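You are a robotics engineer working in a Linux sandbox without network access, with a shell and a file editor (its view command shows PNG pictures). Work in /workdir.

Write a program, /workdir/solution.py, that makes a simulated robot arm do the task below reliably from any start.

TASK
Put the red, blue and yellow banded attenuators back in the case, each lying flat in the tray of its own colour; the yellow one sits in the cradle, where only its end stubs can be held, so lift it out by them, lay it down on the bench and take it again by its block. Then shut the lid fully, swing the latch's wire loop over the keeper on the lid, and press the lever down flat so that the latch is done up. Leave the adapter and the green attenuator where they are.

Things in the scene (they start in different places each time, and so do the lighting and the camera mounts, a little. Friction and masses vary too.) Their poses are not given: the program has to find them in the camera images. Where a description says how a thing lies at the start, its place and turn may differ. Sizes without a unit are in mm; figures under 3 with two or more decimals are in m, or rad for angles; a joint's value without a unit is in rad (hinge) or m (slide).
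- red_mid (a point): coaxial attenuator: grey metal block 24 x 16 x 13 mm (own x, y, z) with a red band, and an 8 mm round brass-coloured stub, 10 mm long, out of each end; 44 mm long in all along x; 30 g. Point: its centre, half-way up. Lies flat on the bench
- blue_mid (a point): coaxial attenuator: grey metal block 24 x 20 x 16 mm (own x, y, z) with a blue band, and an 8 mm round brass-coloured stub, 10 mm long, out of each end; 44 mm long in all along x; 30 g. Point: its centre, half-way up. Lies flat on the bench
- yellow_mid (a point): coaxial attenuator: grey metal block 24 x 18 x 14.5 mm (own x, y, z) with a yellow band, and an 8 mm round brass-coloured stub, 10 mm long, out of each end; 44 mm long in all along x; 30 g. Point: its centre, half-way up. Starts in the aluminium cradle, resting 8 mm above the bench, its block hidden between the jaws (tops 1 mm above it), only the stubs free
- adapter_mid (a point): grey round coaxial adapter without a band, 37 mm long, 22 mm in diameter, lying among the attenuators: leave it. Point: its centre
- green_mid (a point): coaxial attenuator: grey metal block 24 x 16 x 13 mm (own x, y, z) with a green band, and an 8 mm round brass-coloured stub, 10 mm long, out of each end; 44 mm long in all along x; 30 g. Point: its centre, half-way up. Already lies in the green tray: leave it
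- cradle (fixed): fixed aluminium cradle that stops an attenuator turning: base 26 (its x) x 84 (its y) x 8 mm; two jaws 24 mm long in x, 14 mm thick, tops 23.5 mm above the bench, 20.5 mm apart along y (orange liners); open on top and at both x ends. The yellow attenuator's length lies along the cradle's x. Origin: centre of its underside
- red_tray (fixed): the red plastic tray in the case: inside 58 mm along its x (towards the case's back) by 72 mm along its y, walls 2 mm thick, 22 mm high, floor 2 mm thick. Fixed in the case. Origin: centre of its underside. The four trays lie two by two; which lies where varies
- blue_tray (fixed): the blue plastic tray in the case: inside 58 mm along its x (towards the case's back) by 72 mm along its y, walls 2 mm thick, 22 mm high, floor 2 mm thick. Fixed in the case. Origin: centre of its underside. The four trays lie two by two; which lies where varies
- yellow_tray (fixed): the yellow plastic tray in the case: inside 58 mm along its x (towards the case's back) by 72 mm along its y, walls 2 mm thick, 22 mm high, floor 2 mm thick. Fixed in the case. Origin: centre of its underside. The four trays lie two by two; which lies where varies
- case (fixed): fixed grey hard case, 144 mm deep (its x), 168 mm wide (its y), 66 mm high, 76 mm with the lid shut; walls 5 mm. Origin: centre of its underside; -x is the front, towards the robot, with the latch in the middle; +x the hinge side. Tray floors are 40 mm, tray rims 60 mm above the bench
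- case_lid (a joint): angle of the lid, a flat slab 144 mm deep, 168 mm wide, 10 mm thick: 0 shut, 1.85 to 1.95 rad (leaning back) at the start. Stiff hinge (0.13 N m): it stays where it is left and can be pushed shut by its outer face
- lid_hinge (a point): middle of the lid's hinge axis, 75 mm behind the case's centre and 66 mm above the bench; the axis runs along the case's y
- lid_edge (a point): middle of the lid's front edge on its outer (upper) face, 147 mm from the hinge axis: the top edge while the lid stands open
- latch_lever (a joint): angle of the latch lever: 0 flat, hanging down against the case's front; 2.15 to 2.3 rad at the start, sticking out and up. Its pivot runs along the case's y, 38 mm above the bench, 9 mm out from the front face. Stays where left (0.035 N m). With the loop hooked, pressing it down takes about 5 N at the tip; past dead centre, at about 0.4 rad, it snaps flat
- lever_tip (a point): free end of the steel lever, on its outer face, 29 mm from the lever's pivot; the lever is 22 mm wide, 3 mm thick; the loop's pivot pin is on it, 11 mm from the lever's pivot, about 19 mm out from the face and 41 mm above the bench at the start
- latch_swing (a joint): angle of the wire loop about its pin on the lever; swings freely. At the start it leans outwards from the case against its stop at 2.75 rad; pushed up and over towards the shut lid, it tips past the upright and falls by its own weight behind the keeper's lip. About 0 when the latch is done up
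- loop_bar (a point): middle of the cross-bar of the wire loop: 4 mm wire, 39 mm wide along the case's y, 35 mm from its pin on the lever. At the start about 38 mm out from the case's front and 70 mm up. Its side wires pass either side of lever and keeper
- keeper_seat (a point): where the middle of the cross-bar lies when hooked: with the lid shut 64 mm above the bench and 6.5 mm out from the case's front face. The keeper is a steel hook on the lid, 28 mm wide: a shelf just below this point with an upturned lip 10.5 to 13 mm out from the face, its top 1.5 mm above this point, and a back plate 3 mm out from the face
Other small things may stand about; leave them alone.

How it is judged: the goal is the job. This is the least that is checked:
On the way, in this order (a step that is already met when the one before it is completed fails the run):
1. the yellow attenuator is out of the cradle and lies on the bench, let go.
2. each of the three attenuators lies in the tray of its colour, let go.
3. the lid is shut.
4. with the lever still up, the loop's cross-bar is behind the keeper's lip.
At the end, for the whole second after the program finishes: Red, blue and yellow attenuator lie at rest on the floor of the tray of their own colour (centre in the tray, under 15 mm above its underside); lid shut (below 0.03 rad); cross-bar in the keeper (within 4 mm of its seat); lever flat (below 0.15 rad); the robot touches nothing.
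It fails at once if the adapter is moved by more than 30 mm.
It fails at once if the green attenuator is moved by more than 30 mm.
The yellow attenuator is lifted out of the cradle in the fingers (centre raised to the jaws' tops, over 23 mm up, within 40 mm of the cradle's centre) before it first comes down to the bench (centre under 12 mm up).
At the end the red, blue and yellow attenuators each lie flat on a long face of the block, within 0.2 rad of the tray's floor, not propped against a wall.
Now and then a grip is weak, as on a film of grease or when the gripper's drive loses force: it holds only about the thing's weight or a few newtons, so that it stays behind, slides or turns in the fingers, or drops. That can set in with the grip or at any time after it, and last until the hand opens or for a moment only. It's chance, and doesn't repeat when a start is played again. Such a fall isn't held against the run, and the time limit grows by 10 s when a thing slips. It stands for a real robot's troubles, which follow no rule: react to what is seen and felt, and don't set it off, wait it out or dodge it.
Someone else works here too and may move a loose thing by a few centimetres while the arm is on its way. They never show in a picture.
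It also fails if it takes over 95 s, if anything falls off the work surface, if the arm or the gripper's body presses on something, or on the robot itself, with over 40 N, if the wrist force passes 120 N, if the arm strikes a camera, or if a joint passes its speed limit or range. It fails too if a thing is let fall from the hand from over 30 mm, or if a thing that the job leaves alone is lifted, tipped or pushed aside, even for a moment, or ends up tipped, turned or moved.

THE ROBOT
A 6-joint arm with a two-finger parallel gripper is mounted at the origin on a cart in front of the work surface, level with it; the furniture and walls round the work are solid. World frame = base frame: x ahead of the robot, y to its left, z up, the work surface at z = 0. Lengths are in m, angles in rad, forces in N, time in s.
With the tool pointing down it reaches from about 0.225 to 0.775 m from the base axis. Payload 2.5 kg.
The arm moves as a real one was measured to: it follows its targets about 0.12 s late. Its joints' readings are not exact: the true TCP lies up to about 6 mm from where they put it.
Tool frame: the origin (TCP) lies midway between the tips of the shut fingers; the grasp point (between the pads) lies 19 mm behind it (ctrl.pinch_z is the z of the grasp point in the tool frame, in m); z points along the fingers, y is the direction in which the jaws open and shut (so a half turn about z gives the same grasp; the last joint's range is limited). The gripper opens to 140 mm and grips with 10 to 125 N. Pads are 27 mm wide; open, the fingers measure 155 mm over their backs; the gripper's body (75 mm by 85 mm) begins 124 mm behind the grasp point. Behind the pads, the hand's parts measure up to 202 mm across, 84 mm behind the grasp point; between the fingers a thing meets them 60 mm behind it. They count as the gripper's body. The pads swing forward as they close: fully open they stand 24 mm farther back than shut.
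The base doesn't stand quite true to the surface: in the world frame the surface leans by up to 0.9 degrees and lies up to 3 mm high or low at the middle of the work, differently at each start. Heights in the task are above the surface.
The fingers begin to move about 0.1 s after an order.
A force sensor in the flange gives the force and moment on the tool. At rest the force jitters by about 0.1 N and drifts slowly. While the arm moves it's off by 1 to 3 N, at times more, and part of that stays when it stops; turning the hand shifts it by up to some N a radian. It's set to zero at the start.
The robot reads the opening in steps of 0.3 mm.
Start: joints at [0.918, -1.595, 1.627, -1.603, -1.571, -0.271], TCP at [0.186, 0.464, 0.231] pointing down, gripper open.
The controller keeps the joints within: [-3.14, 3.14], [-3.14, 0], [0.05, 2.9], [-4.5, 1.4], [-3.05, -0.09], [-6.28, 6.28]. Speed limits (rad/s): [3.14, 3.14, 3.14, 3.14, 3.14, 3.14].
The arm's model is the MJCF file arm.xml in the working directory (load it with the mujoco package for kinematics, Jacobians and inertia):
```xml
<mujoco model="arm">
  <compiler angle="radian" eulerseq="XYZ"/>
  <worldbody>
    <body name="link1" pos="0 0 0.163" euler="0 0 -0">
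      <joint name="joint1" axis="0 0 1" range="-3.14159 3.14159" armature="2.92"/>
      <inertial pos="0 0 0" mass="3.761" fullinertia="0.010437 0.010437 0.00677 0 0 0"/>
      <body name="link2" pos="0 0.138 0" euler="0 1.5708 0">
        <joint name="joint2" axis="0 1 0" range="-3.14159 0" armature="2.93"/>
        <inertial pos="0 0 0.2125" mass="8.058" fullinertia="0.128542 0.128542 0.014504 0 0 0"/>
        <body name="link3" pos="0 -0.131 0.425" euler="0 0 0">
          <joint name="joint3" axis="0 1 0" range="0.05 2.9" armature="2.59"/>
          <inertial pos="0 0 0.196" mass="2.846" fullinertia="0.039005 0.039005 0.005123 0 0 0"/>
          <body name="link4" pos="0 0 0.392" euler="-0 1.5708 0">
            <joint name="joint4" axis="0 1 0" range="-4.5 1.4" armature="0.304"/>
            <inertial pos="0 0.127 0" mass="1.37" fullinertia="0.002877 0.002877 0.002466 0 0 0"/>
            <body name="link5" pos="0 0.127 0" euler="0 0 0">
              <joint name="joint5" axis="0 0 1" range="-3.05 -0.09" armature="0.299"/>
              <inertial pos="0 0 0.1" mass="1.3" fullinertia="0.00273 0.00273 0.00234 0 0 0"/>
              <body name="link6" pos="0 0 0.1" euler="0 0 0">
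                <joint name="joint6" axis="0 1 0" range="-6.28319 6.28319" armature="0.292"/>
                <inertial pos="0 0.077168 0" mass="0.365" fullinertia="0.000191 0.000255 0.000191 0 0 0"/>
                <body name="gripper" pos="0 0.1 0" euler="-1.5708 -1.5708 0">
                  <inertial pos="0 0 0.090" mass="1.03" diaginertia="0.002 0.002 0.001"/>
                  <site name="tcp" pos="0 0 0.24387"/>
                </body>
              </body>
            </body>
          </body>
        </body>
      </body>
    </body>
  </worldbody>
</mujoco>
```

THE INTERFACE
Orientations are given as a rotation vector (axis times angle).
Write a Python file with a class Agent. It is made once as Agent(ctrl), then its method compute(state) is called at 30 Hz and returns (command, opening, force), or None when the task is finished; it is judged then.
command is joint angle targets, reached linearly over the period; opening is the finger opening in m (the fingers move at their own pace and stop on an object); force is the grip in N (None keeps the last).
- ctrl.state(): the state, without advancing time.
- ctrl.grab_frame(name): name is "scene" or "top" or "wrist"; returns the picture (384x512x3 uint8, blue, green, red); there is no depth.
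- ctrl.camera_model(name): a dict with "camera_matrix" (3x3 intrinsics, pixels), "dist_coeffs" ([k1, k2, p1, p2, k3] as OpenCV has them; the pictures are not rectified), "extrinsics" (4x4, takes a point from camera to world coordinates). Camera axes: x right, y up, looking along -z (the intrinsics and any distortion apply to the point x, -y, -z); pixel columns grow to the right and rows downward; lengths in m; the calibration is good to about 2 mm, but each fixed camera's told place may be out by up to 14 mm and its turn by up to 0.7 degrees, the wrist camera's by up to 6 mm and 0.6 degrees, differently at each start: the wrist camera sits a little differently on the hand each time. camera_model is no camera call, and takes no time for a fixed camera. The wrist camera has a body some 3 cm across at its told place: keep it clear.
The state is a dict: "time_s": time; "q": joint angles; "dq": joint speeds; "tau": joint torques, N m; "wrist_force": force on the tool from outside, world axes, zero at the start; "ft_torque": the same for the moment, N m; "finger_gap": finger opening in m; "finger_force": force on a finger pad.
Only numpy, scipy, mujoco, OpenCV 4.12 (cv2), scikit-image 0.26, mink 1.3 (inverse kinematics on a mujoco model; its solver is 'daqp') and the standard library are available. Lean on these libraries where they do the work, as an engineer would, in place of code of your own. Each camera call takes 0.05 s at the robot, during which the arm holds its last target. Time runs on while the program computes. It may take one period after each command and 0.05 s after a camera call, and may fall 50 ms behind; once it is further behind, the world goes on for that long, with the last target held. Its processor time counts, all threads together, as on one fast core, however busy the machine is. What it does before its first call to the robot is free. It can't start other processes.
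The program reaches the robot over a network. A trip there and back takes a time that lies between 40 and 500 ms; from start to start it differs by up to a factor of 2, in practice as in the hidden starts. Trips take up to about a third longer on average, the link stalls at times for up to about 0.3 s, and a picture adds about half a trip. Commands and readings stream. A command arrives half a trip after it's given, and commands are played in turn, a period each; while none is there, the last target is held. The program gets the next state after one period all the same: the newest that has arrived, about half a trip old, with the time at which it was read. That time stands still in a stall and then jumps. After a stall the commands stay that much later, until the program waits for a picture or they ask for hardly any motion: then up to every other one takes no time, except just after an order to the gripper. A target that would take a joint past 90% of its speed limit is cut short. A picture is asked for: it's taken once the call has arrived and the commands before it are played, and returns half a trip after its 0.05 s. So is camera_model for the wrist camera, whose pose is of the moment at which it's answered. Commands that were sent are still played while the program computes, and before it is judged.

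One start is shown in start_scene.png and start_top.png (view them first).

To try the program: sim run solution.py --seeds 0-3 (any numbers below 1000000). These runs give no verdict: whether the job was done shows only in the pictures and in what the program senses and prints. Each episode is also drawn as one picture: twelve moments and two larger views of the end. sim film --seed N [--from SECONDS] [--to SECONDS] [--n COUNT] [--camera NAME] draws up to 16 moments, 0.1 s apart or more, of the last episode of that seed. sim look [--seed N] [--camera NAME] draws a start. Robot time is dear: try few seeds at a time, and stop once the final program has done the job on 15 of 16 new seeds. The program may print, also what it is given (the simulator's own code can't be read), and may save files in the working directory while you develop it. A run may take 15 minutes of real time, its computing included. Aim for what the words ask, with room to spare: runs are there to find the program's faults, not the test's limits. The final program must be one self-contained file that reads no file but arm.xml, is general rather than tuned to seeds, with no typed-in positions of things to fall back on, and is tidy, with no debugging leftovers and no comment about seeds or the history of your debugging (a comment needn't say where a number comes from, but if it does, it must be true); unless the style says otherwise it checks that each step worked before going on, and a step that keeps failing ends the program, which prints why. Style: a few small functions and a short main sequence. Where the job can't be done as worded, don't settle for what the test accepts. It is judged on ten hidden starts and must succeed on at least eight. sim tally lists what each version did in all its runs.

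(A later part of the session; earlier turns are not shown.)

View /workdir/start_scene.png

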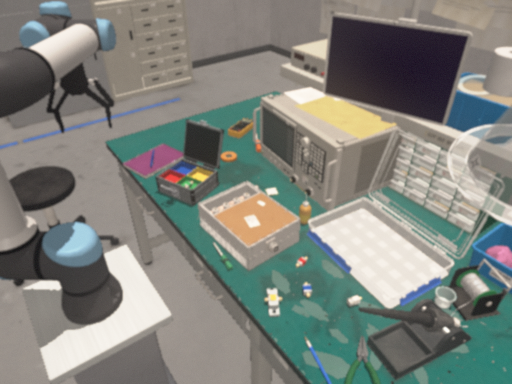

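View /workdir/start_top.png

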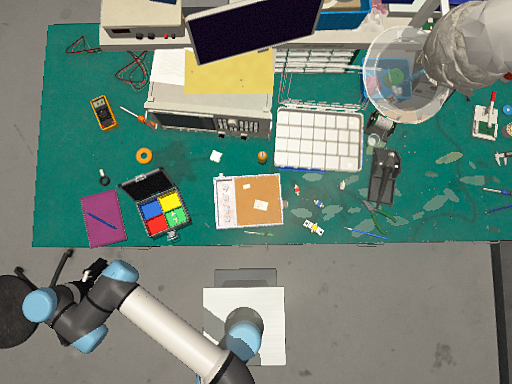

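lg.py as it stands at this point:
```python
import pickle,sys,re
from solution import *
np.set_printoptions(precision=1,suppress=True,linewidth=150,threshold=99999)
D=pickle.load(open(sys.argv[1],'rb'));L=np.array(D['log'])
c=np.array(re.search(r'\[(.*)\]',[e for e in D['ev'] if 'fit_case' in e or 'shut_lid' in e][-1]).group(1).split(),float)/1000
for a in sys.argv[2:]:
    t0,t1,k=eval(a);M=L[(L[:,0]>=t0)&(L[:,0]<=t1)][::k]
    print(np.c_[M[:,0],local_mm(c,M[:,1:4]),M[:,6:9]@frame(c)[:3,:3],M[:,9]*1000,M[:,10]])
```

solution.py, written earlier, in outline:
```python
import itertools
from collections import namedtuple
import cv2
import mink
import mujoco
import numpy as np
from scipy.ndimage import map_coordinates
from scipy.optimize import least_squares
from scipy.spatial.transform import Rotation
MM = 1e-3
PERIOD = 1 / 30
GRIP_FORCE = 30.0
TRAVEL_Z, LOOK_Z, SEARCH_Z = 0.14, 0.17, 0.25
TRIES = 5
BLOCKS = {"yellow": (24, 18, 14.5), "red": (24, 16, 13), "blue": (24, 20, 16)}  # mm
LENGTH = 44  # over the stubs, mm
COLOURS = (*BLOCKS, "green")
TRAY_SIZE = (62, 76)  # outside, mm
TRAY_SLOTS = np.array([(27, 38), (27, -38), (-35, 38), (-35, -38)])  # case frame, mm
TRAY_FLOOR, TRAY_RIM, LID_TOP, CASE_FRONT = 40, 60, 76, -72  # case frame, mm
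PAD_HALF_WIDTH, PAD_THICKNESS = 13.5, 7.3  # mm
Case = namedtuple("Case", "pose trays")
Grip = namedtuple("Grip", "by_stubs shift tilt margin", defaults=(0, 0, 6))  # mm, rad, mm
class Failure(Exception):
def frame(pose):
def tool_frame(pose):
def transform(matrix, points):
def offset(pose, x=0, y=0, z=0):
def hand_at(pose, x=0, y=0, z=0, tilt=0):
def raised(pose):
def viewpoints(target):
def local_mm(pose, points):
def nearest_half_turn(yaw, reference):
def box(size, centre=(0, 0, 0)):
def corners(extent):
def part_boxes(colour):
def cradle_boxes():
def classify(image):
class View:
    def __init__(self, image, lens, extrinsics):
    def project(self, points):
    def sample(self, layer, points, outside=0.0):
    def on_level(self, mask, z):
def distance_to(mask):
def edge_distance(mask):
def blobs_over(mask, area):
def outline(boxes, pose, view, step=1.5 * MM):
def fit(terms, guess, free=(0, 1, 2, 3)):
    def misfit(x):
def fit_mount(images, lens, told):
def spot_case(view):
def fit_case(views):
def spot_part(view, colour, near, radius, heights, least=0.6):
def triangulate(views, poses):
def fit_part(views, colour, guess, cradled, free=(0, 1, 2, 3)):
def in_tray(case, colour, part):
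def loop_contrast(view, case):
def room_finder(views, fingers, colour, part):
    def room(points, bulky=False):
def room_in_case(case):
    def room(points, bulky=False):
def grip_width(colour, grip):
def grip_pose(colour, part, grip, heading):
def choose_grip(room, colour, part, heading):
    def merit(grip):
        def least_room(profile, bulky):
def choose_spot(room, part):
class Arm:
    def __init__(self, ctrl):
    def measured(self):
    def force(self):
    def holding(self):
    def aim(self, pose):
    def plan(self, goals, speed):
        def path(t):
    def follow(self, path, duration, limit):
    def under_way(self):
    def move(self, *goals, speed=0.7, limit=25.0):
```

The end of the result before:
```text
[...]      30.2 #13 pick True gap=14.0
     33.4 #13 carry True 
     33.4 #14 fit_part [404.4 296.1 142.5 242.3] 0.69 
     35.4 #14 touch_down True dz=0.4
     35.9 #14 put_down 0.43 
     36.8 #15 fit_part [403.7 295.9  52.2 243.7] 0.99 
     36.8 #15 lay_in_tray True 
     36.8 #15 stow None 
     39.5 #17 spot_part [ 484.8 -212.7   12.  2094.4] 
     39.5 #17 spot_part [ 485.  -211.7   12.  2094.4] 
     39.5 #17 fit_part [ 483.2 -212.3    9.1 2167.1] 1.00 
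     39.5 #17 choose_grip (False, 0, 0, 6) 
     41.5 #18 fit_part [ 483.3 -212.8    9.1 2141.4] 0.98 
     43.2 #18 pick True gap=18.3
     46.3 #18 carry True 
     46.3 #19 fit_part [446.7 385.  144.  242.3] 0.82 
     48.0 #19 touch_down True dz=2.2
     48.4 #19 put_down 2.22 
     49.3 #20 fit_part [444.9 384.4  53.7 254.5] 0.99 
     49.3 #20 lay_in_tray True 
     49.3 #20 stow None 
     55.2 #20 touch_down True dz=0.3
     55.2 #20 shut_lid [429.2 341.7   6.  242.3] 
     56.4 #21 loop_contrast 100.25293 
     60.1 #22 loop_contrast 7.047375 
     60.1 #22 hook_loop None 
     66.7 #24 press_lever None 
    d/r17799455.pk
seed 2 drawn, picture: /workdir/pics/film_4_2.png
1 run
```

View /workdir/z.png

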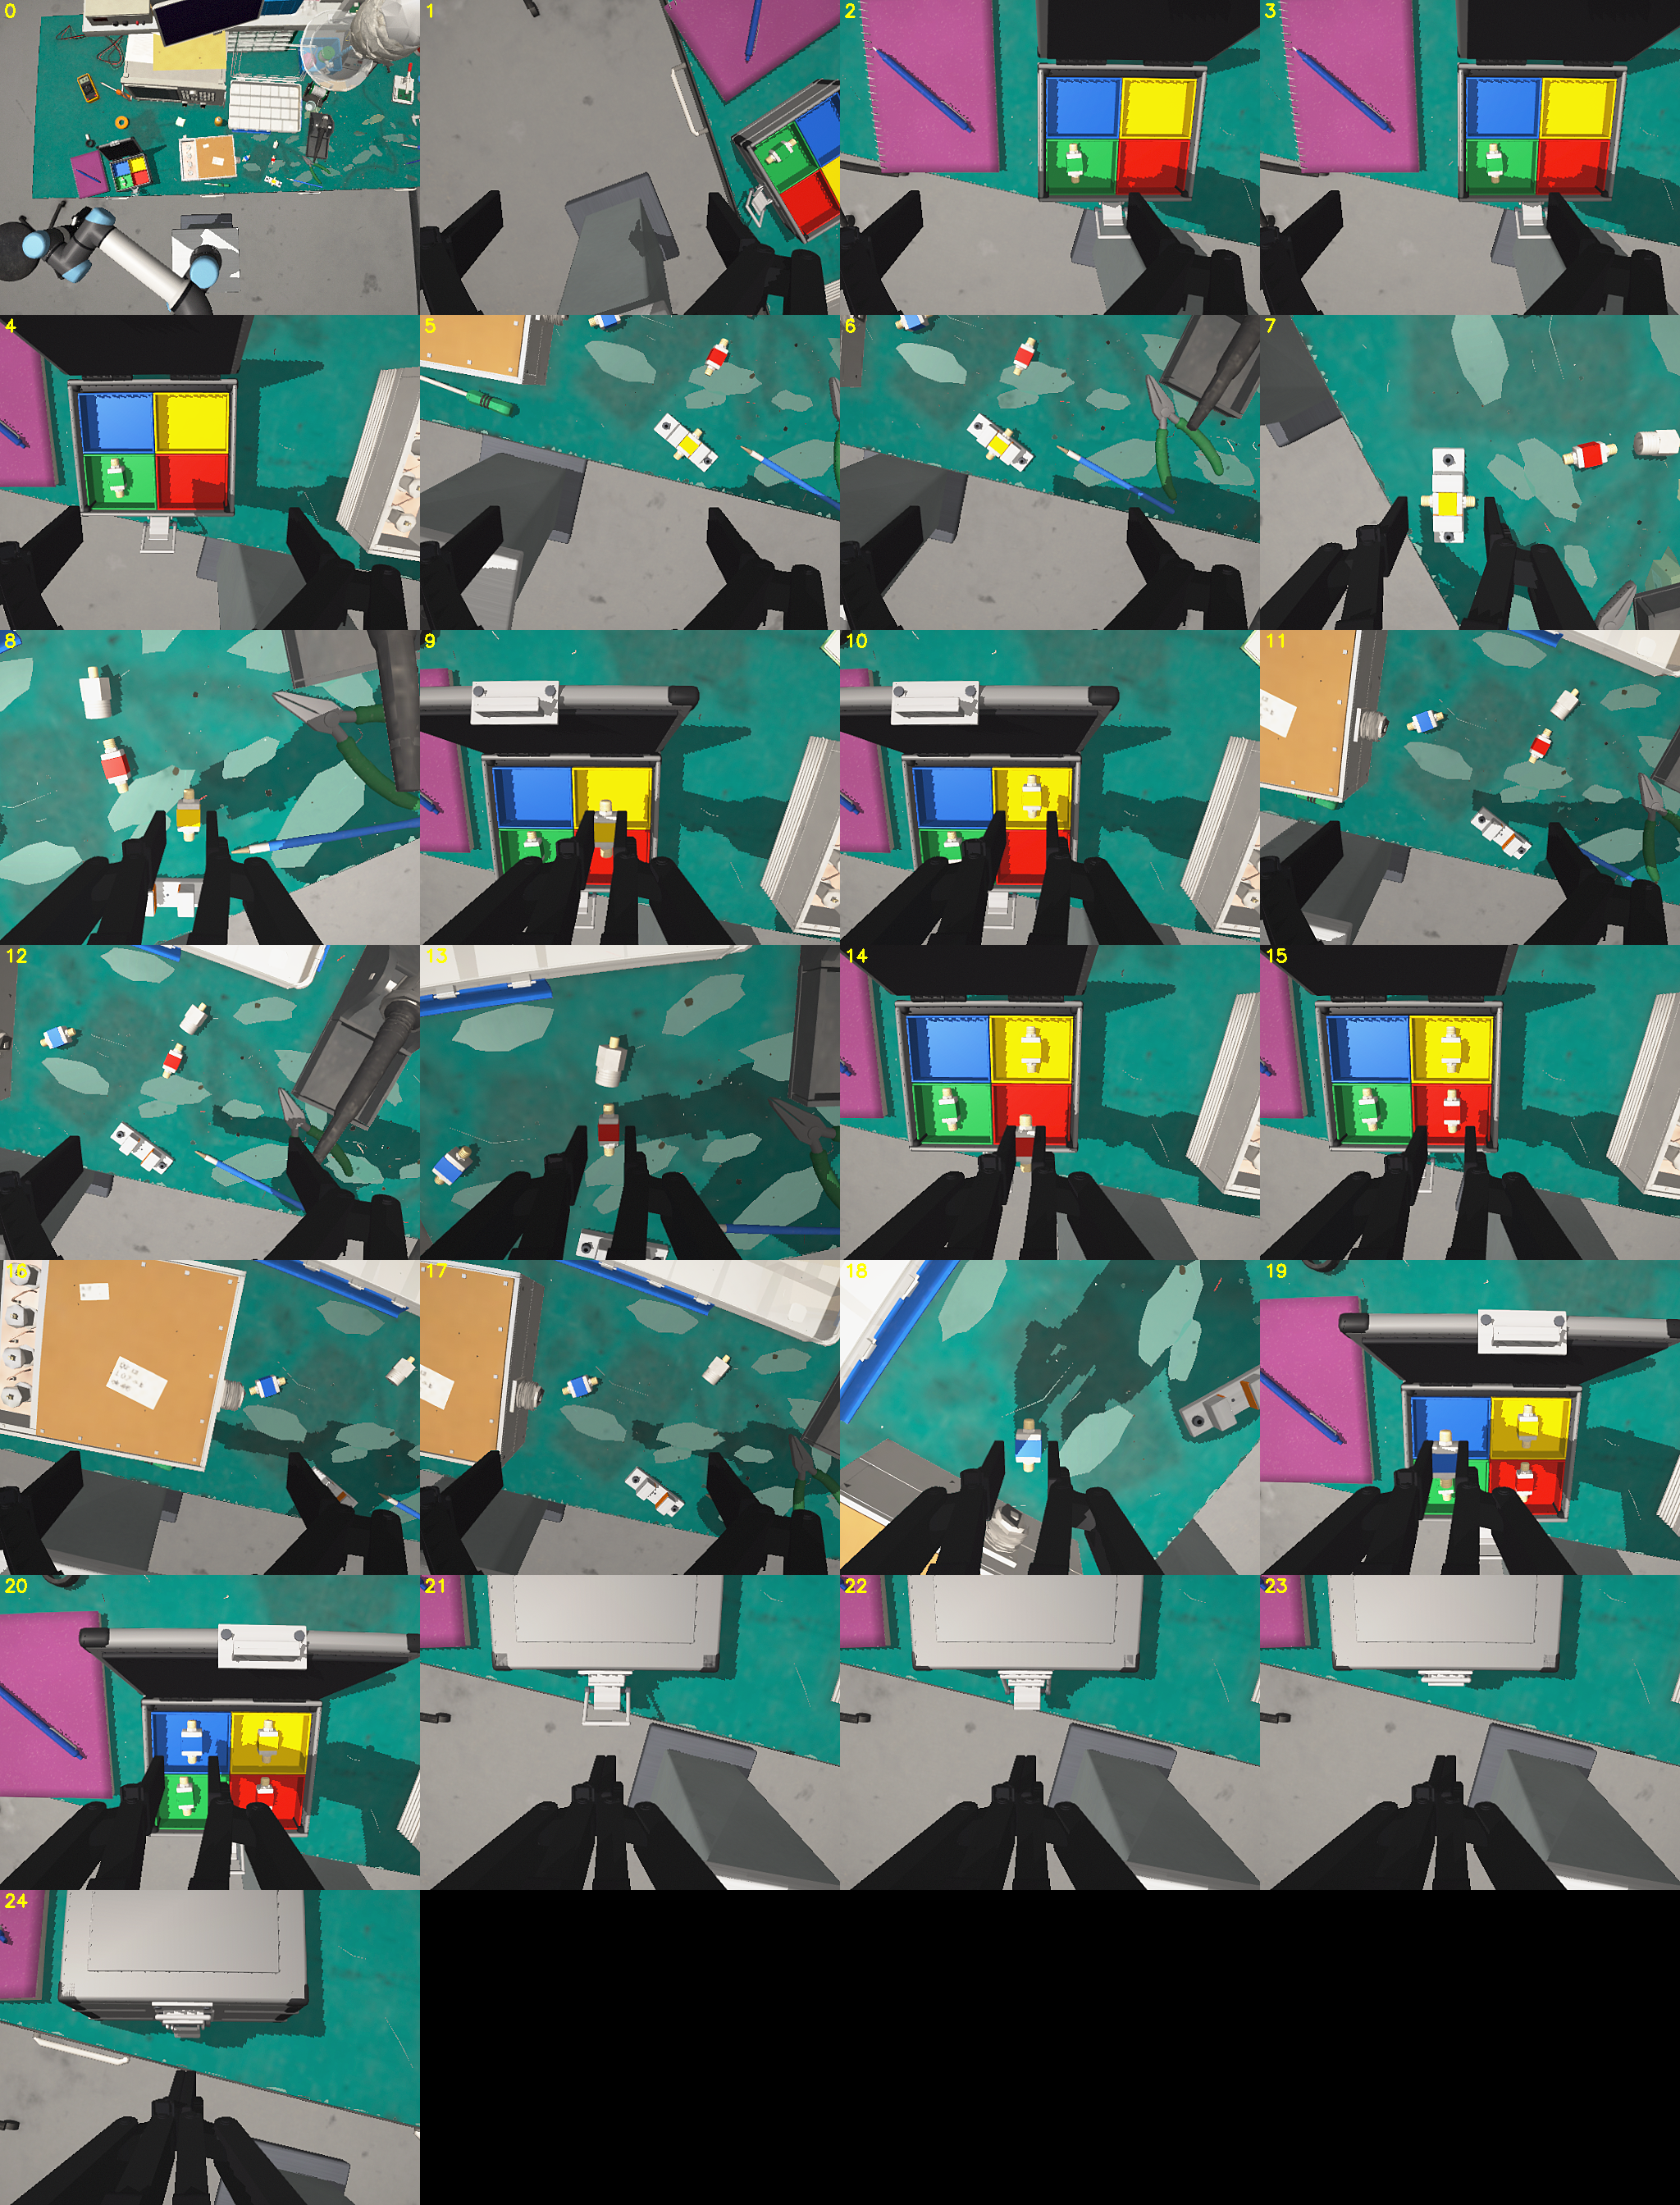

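```bash
cd /workdir; python lg.py d/r17799455.pk 57.3,59.2,2 61.2,64.8,2 20.7,23,3
python - <<'E'
import pickle
from solution import *
D=pickle.load(open('d/r17799455.pk','rb'));R=D['rec'];L=np.array(D['log'])
np.set_printoptions(precision=2,suppress=True,linewidth=150);print(L[np.linalg.norm(L[:,6:9],axis=1)>13][:,:11])
cv2.imwrite('z.png',np.hstack([cv2.resize(R[i]['im'][95:215,185:275],None,fx=5,fy=5,interpolation=cv2.INTER_CUBIC) for i in(21,22,23,24)]))
E
```

View /workdir/z.png

```text
[[  57.3 -142.9   -0.    46.    -1.4   -1.     0.2   -0.     0. ]
 [  57.4 -142.9   -0.    46.    -1.1   -0.4    0.3   -0.     0. ]
 [  57.4 -142.9   -0.    46.    -1.3   -0.8    0.1   -0.     0. ]
 [  57.5 -142.7   -0.    46.1   -1.2   -0.6    0.3   -0.     0. ]
 [  57.6 -142.    -0.    46.6   -1.4   -0.6    0.3   -0.     0. ]
 [  57.6 -140.7   -0.    47.4   -1.2   -0.6    0.2   -0.     0. ]
 [  57.7 -138.8   -0.    48.7   -1.5   -0.4    0.    -0.     0. ]
 [  57.8 -136.2   -0.    50.3   -1.6   -0.3    0.    -0.     0. ]
 [  57.8 -133.2   -0.    52.2   -1.5   -0.5    0.3   -0.     0. ]
 [  57.9 -129.9   -0.    54.3   -1.4   -1.     0.5   -0.     0. ]
 [  58.  -126.6   -0.    56.5   -2.8   -0.5   -0.4   -0.     0. ]
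 [  58.  -123.4   -0.    58.6   -2.    -0.5   -0.3   -0.     0. ]
 [  58.  -120.5   -0.    60.4   -2.    -0.5   -0.3   -0.     0. ]
 [  58.2 -118.2   -0.    61.9   -1.    -1.    -0.9   -0.     0. ]
 [  58.2 -116.5   -0.    63.    -1.7   -0.9   -0.3   -0.     0.1]
 [  58.3 -115.    -0.    63.7   -1.9   -0.6   -0.     0.     0.1]
 [  58.4 -112.7   -0.    64.3   -1.2   -0.7   -0.1    0.     0. ]
 [  58.4 -109.6   -0.    64.9   -1.    -1.    -0.     0.     0. ]
 [  58.5 -105.8   -0.    65.5   -1.7   -0.7   -0.3    0.     0. ]
 [  58.6 -102.    -0.    66.2   -1.4   -0.5   -0.1    0.     0. ]
 [  58.6  -99.    -0.    66.7   -1.2   -0.2    0.4    0.     0. ]
 [  58.7  -97.4   -0.    66.9   -1.8   -0.4   -0.     0.     0. ]
 [  58.8  -96.9   -0.    67.    -2.1    0.1   -0.2    0.     0. ]
 [  58.8  -96.9   -0.    67.    -1.     0.2   -0.2    0.     0. ]
 [  58.9  -96.9   -0.    67.    -1.2   -0.3    0.     0.     0. ]
 [  59.   -96.9   -0.    67.    -1.3   -0.4   -0.5    0.     0. ]
 [  59.   -97.    -0.    67.2   -1.3   -0.7   -0.2    0.     0. ]
 [  59.1  -98.4   -0.    70.3   -1.2   -0.7   -0.1    0.     0. ]
 [  59.2 -101.6   -0.    77.3   -1.3   -0.4   -0.8    0.     0. ]]
[[  61.2 -113.    -0.    60.    -1.7   -0.3    0.4    0.     0. ]
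 [  61.3 -112.8   -0.    56.    -1.1   -0.3    0.1    0.     0. ]
 [  61.4 -112.6   -0.    53.    -1.7   -0.2   -0.     0.     0. ]
 [  61.4 -112.6   -0.    51.6   -1.6   -0.6    0.4    0.     0. ]
 [  61.5 -112.6   -0.    51.4   -0.6   -0.8   -0.3    0.     0. ]
 [  61.6 -112.6   -0.    51.4  -21.4   -2.1   14.3    0.     8.8]
 [  61.6 -114.     0.1   51.8  -19.3   -1.8   11.1    0.     7.3]
 [  61.7 -114.     0.1   51.8   -0.6   -0.6    0.    -0.     0. ]
 [  61.8 -114.     0.1   51.8   -1.5   -0.1   -0.3   -0.     0. ]
 [  61.8 -114.     0.1   51.8   -1.6   -0.3    0.1   -0.     0. ]
 [  61.9 -114.     0.1   51.8   -0.9    0.1    0.1   -0.     0. ]
 [  62.  -112.6   -0.    51.4   -1.1   -0.3    0.1   -0.     0. ]
 [  62.  -112.8   -0.    51.2   -1.2   -0.4    0.    -0.     0. ]
 [  62.1 -113.1   -0.    50.8   -1.    -0.4   -0.3   -0.     0. ]
 [  62.1 -113.4   -0.    50.4   -2.    -0.3    1.7    0.     0.9]
 [  62.2 -113.9   -0.    49.7   -2.9   -0.3    2.2    0.     1.2]
 [  62.3 -114.4   -0.    49.    -2.5   -0.2    1.9    0.     1.1]
 [  62.4 -115.    -0.    48.    -1.4   -0.2    1.1    0.     0.7]
 [  62.4 -115.6   -0.    46.9   -0.8   -0.4    1.2    0.     0.5]
 [  62.5 -116.2   -0.    45.7   -0.5   -0.4    0.9    0.     0.4]
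 [  62.6 -116.8   -0.    44.3   -0.9    0.1    1.1    0.     0.4]
 [  62.6 -117.4   -0.    42.8   -0.7   -0.8    0.9    0.     0.4]
 [  62.7 -117.8   -0.    41.1   -0.8   -0.8    1.     0.     0.4]
 [  62.8 -118.1   -0.    39.3   -0.3   -0.3    0.9    0.     0.4]
 [  62.8 -118.4   -0.    37.4   -0.2   -0.5    0.6    0.     0.4]
 [  62.9 -118.4   -0.    35.4    0.1   -0.2    1.     0.     0.4]
 [  63.  -118.3   -0.    33.4   -0.3    0.4    1.3    0.     0.4]
 [  63.  -118.    -0.    31.3   -0.1    0.     1.     0.     0.5]
 [  63.1 -117.5   -0.    29.2   -0.3    0.     1.6    0.     0.5]
 [  63.2 -116.9   -0.    27.2   -0.5   -0.4    1.3    0.     0.5]
 [  63.2 -116.    -0.    25.3   -0.8   -0.5    1.3    0.     0.5]
 [  63.3 -115.1   -0.    23.4   -1.4    0.     1.5    0.     0.6]
 [  63.3 -113.9   -0.    21.7   -1.4   -0.1    1.3    0.     0.6]
 [  63.4 -112.7   -0.    20.1   -2.    -0.6    1.9    0.     0.7]
 [  63.5 -111.4   -0.    18.7   -2.4   -0.5    2.6    0.     1.2]
 [  63.5 -110.    -0.    17.4   -1.9   -0.5    2.4    0.     1.3]
 [  63.6 -108.6   -0.    16.3   -2.8   -0.2    2.6    0.     1.4]
 [  63.7 -107.2   -0.    15.3   -2.9   -0.2    2.7    0.     1.4]
 [  63.8 -105.8   -0.    14.6   -3.     0.2    2.1    0.     1.3]
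 [  63.8 -104.5   -0.    13.9   -2.9   -0.     1.9    0.     1.2]
 [  63.9 -103.3   -0.    13.4   -2.7    0.5    1.5    0.     1. ]
 [  64.  -102.2   -0.    13.    -2.8    0.1    1.4    0.     0.9]
 [  64.  -101.3   -0.    12.6   -2.2   -0.3    1.1   -0.     0.7]
 [  64.1 -100.4   -0.    12.4   -2.6   -0.1    1.1   -0.     0.6]
 [  64.2  -99.8   -0.    12.2   -2.1   -0.2    0.9   -0.     0.5]
 [  64.2  -99.3   -0.    12.1   -2.3   -0.     0.9   -0.     0.4]
 [  64.3  -98.9   -0.    12.1   -1.8   -0.1    0.6   -0.     0.3]
 [  64.3  -98.7   -0.    12.    -1.7    0.1    0.4   -0.     0.3]
 [  64.4  -98.7   -0.    12.    -2.1   -0.3    0.5   -0.     0.3]
 [  64.5  -98.7   -0.    12.    -1.6   -0.5    0.3   -0.     0.3]
 [  64.6  -98.9   -0.    12.1   -2.6   -0.5    0.6   -0.     0.6]
 [  64.6 -102.2   -0.    13.2   -3.5   -0.6    2.    -0.     1.1]
 [  64.7 -110.3   -0.    16.    -0.8   -0.6   -0.2   -0.     0.1]
 [  64.8 -120.3   -0.    19.3   -0.1   -0.8    0.4   -0.     0. ]]
[[ 20.7  27.  -38.  134.   -0.8  -0.6  -0.6  16.2  29.2]
 [ 21.   27.  -38.  131.6  -1.4  -0.9  -0.6  16.2  29.2]
 [ 21.1  27.  -38.  119.1  -0.8  -0.6   0.1  16.2  29.2]
 [ 21.2  26.9 -38.   97.2  -1.7  -0.4   1.4  16.2  29.2]
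 [ 21.3  26.9 -38.   72.8  -0.7   0.1   1.2  16.2  29.2]
 [ 21.4  26.9 -38.   54.5  -1.   -0.1  -0.5  16.2  29.2]
 [ 21.5  26.9 -38.   47.1  -0.8  -1.2  -1.7  16.2  29.2]
 [ 21.6  26.9 -38.   46.7  -1.8  -0.8  -1.8  16.2  29.2]
 [ 21.7  26.9 -38.   46.7  -1.5  -0.4  -0.2  16.2  29.2]
 [ 21.8  26.9 -38.   46.7  -1.2  -0.5  -0.1  16.2  29.2]
 [ 21.9  26.9 -38.   46.2  -1.1  -1.    0.1  16.2  29.2]
 [ 22.   26.9 -38.   45.5  -1.   -1.   -0.2  16.2  29.2]
 [ 22.1  26.9 -38.   44.8  -0.8  -1.2  -0.2  16.2  29.2]
 [ 22.2  26.9 -38.   44.1  -2.9  -0.6   6.3  16.2  29.8]
 [ 22.3  26.9 -38.   45.5  -4.8  -1.   14.2  16.2  30.4]
 [ 22.4  26.9 -38.   45.5  -0.1  -0.7   2.1  16.2  29.4]
 [ 22.5  26.9 -38.   45.5  -0.9  -0.8   1.2  16.2  29.3]
 [ 22.6  26.9 -38.   45.5  -0.8  -0.7   1.   16.2  29.3]
 [ 22.7  26.9 -38.   45.5  -1.   -1.1  -0.5  17.5   7. ]
 [ 22.8  26.9 -38.   45.5  -1.2  -1.1   0.4  22.    0. ]
 [ 22.9  26.9 -38.   45.5  -1.2  -1.1   0.3  26.5   0. ]
 [ 23.   26.9 -38.   45.6  -1.1  -0.8   0.   30.2   0. ]]
[[ 22.28   0.46   0.31   0.05   0.24   0.    -4.4   -2.13  14.19   0.02  30.44]
 [ 35.18   0.4    0.3    0.05   0.24   0.    -4.85  -2.28  13.75   0.01  30.75]
 [ 35.23   0.4    0.3    0.05   0.24   0.    -5.68  -2.8   18.49   0.01  31.13]
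 [ 35.26   0.4    0.3    0.05   0.24   0.    -6.31  -3.36  21.82   0.01  31.42]
 [ 35.29   0.4    0.3    0.05   0.24   0.    -6.4   -3.01  20.41   0.01  31.29]
 [ 54.95   0.39   0.33   0.08   0.24   0.    -6.11  -2.9   11.63   0.     5.78]
 [ 54.98   0.39   0.33   0.08   0.24   0.    -7.38  -3.64  14.63   0.     7.27]
 [ 55.02   0.39   0.33   0.08   0.24   0.    -6.25  -3.24  11.44   0.     5.76]
 [ 61.52   0.32   0.31   0.06   0.24   0.17 -12.48  -5.08  11.18   0.     6.48]
 [ 61.56   0.32   0.31   0.06   0.24   0.17 -20.3   -7.23  14.29   0.     8.8 ]
 [ 61.59   0.32   0.31   0.06   0.24   0.17 -21.93  -7.91  14.1    0.     8.97]
 [ 61.62   0.32   0.31   0.06   0.24   0.17 -18.25  -6.42  11.1    0.     7.26]]
```

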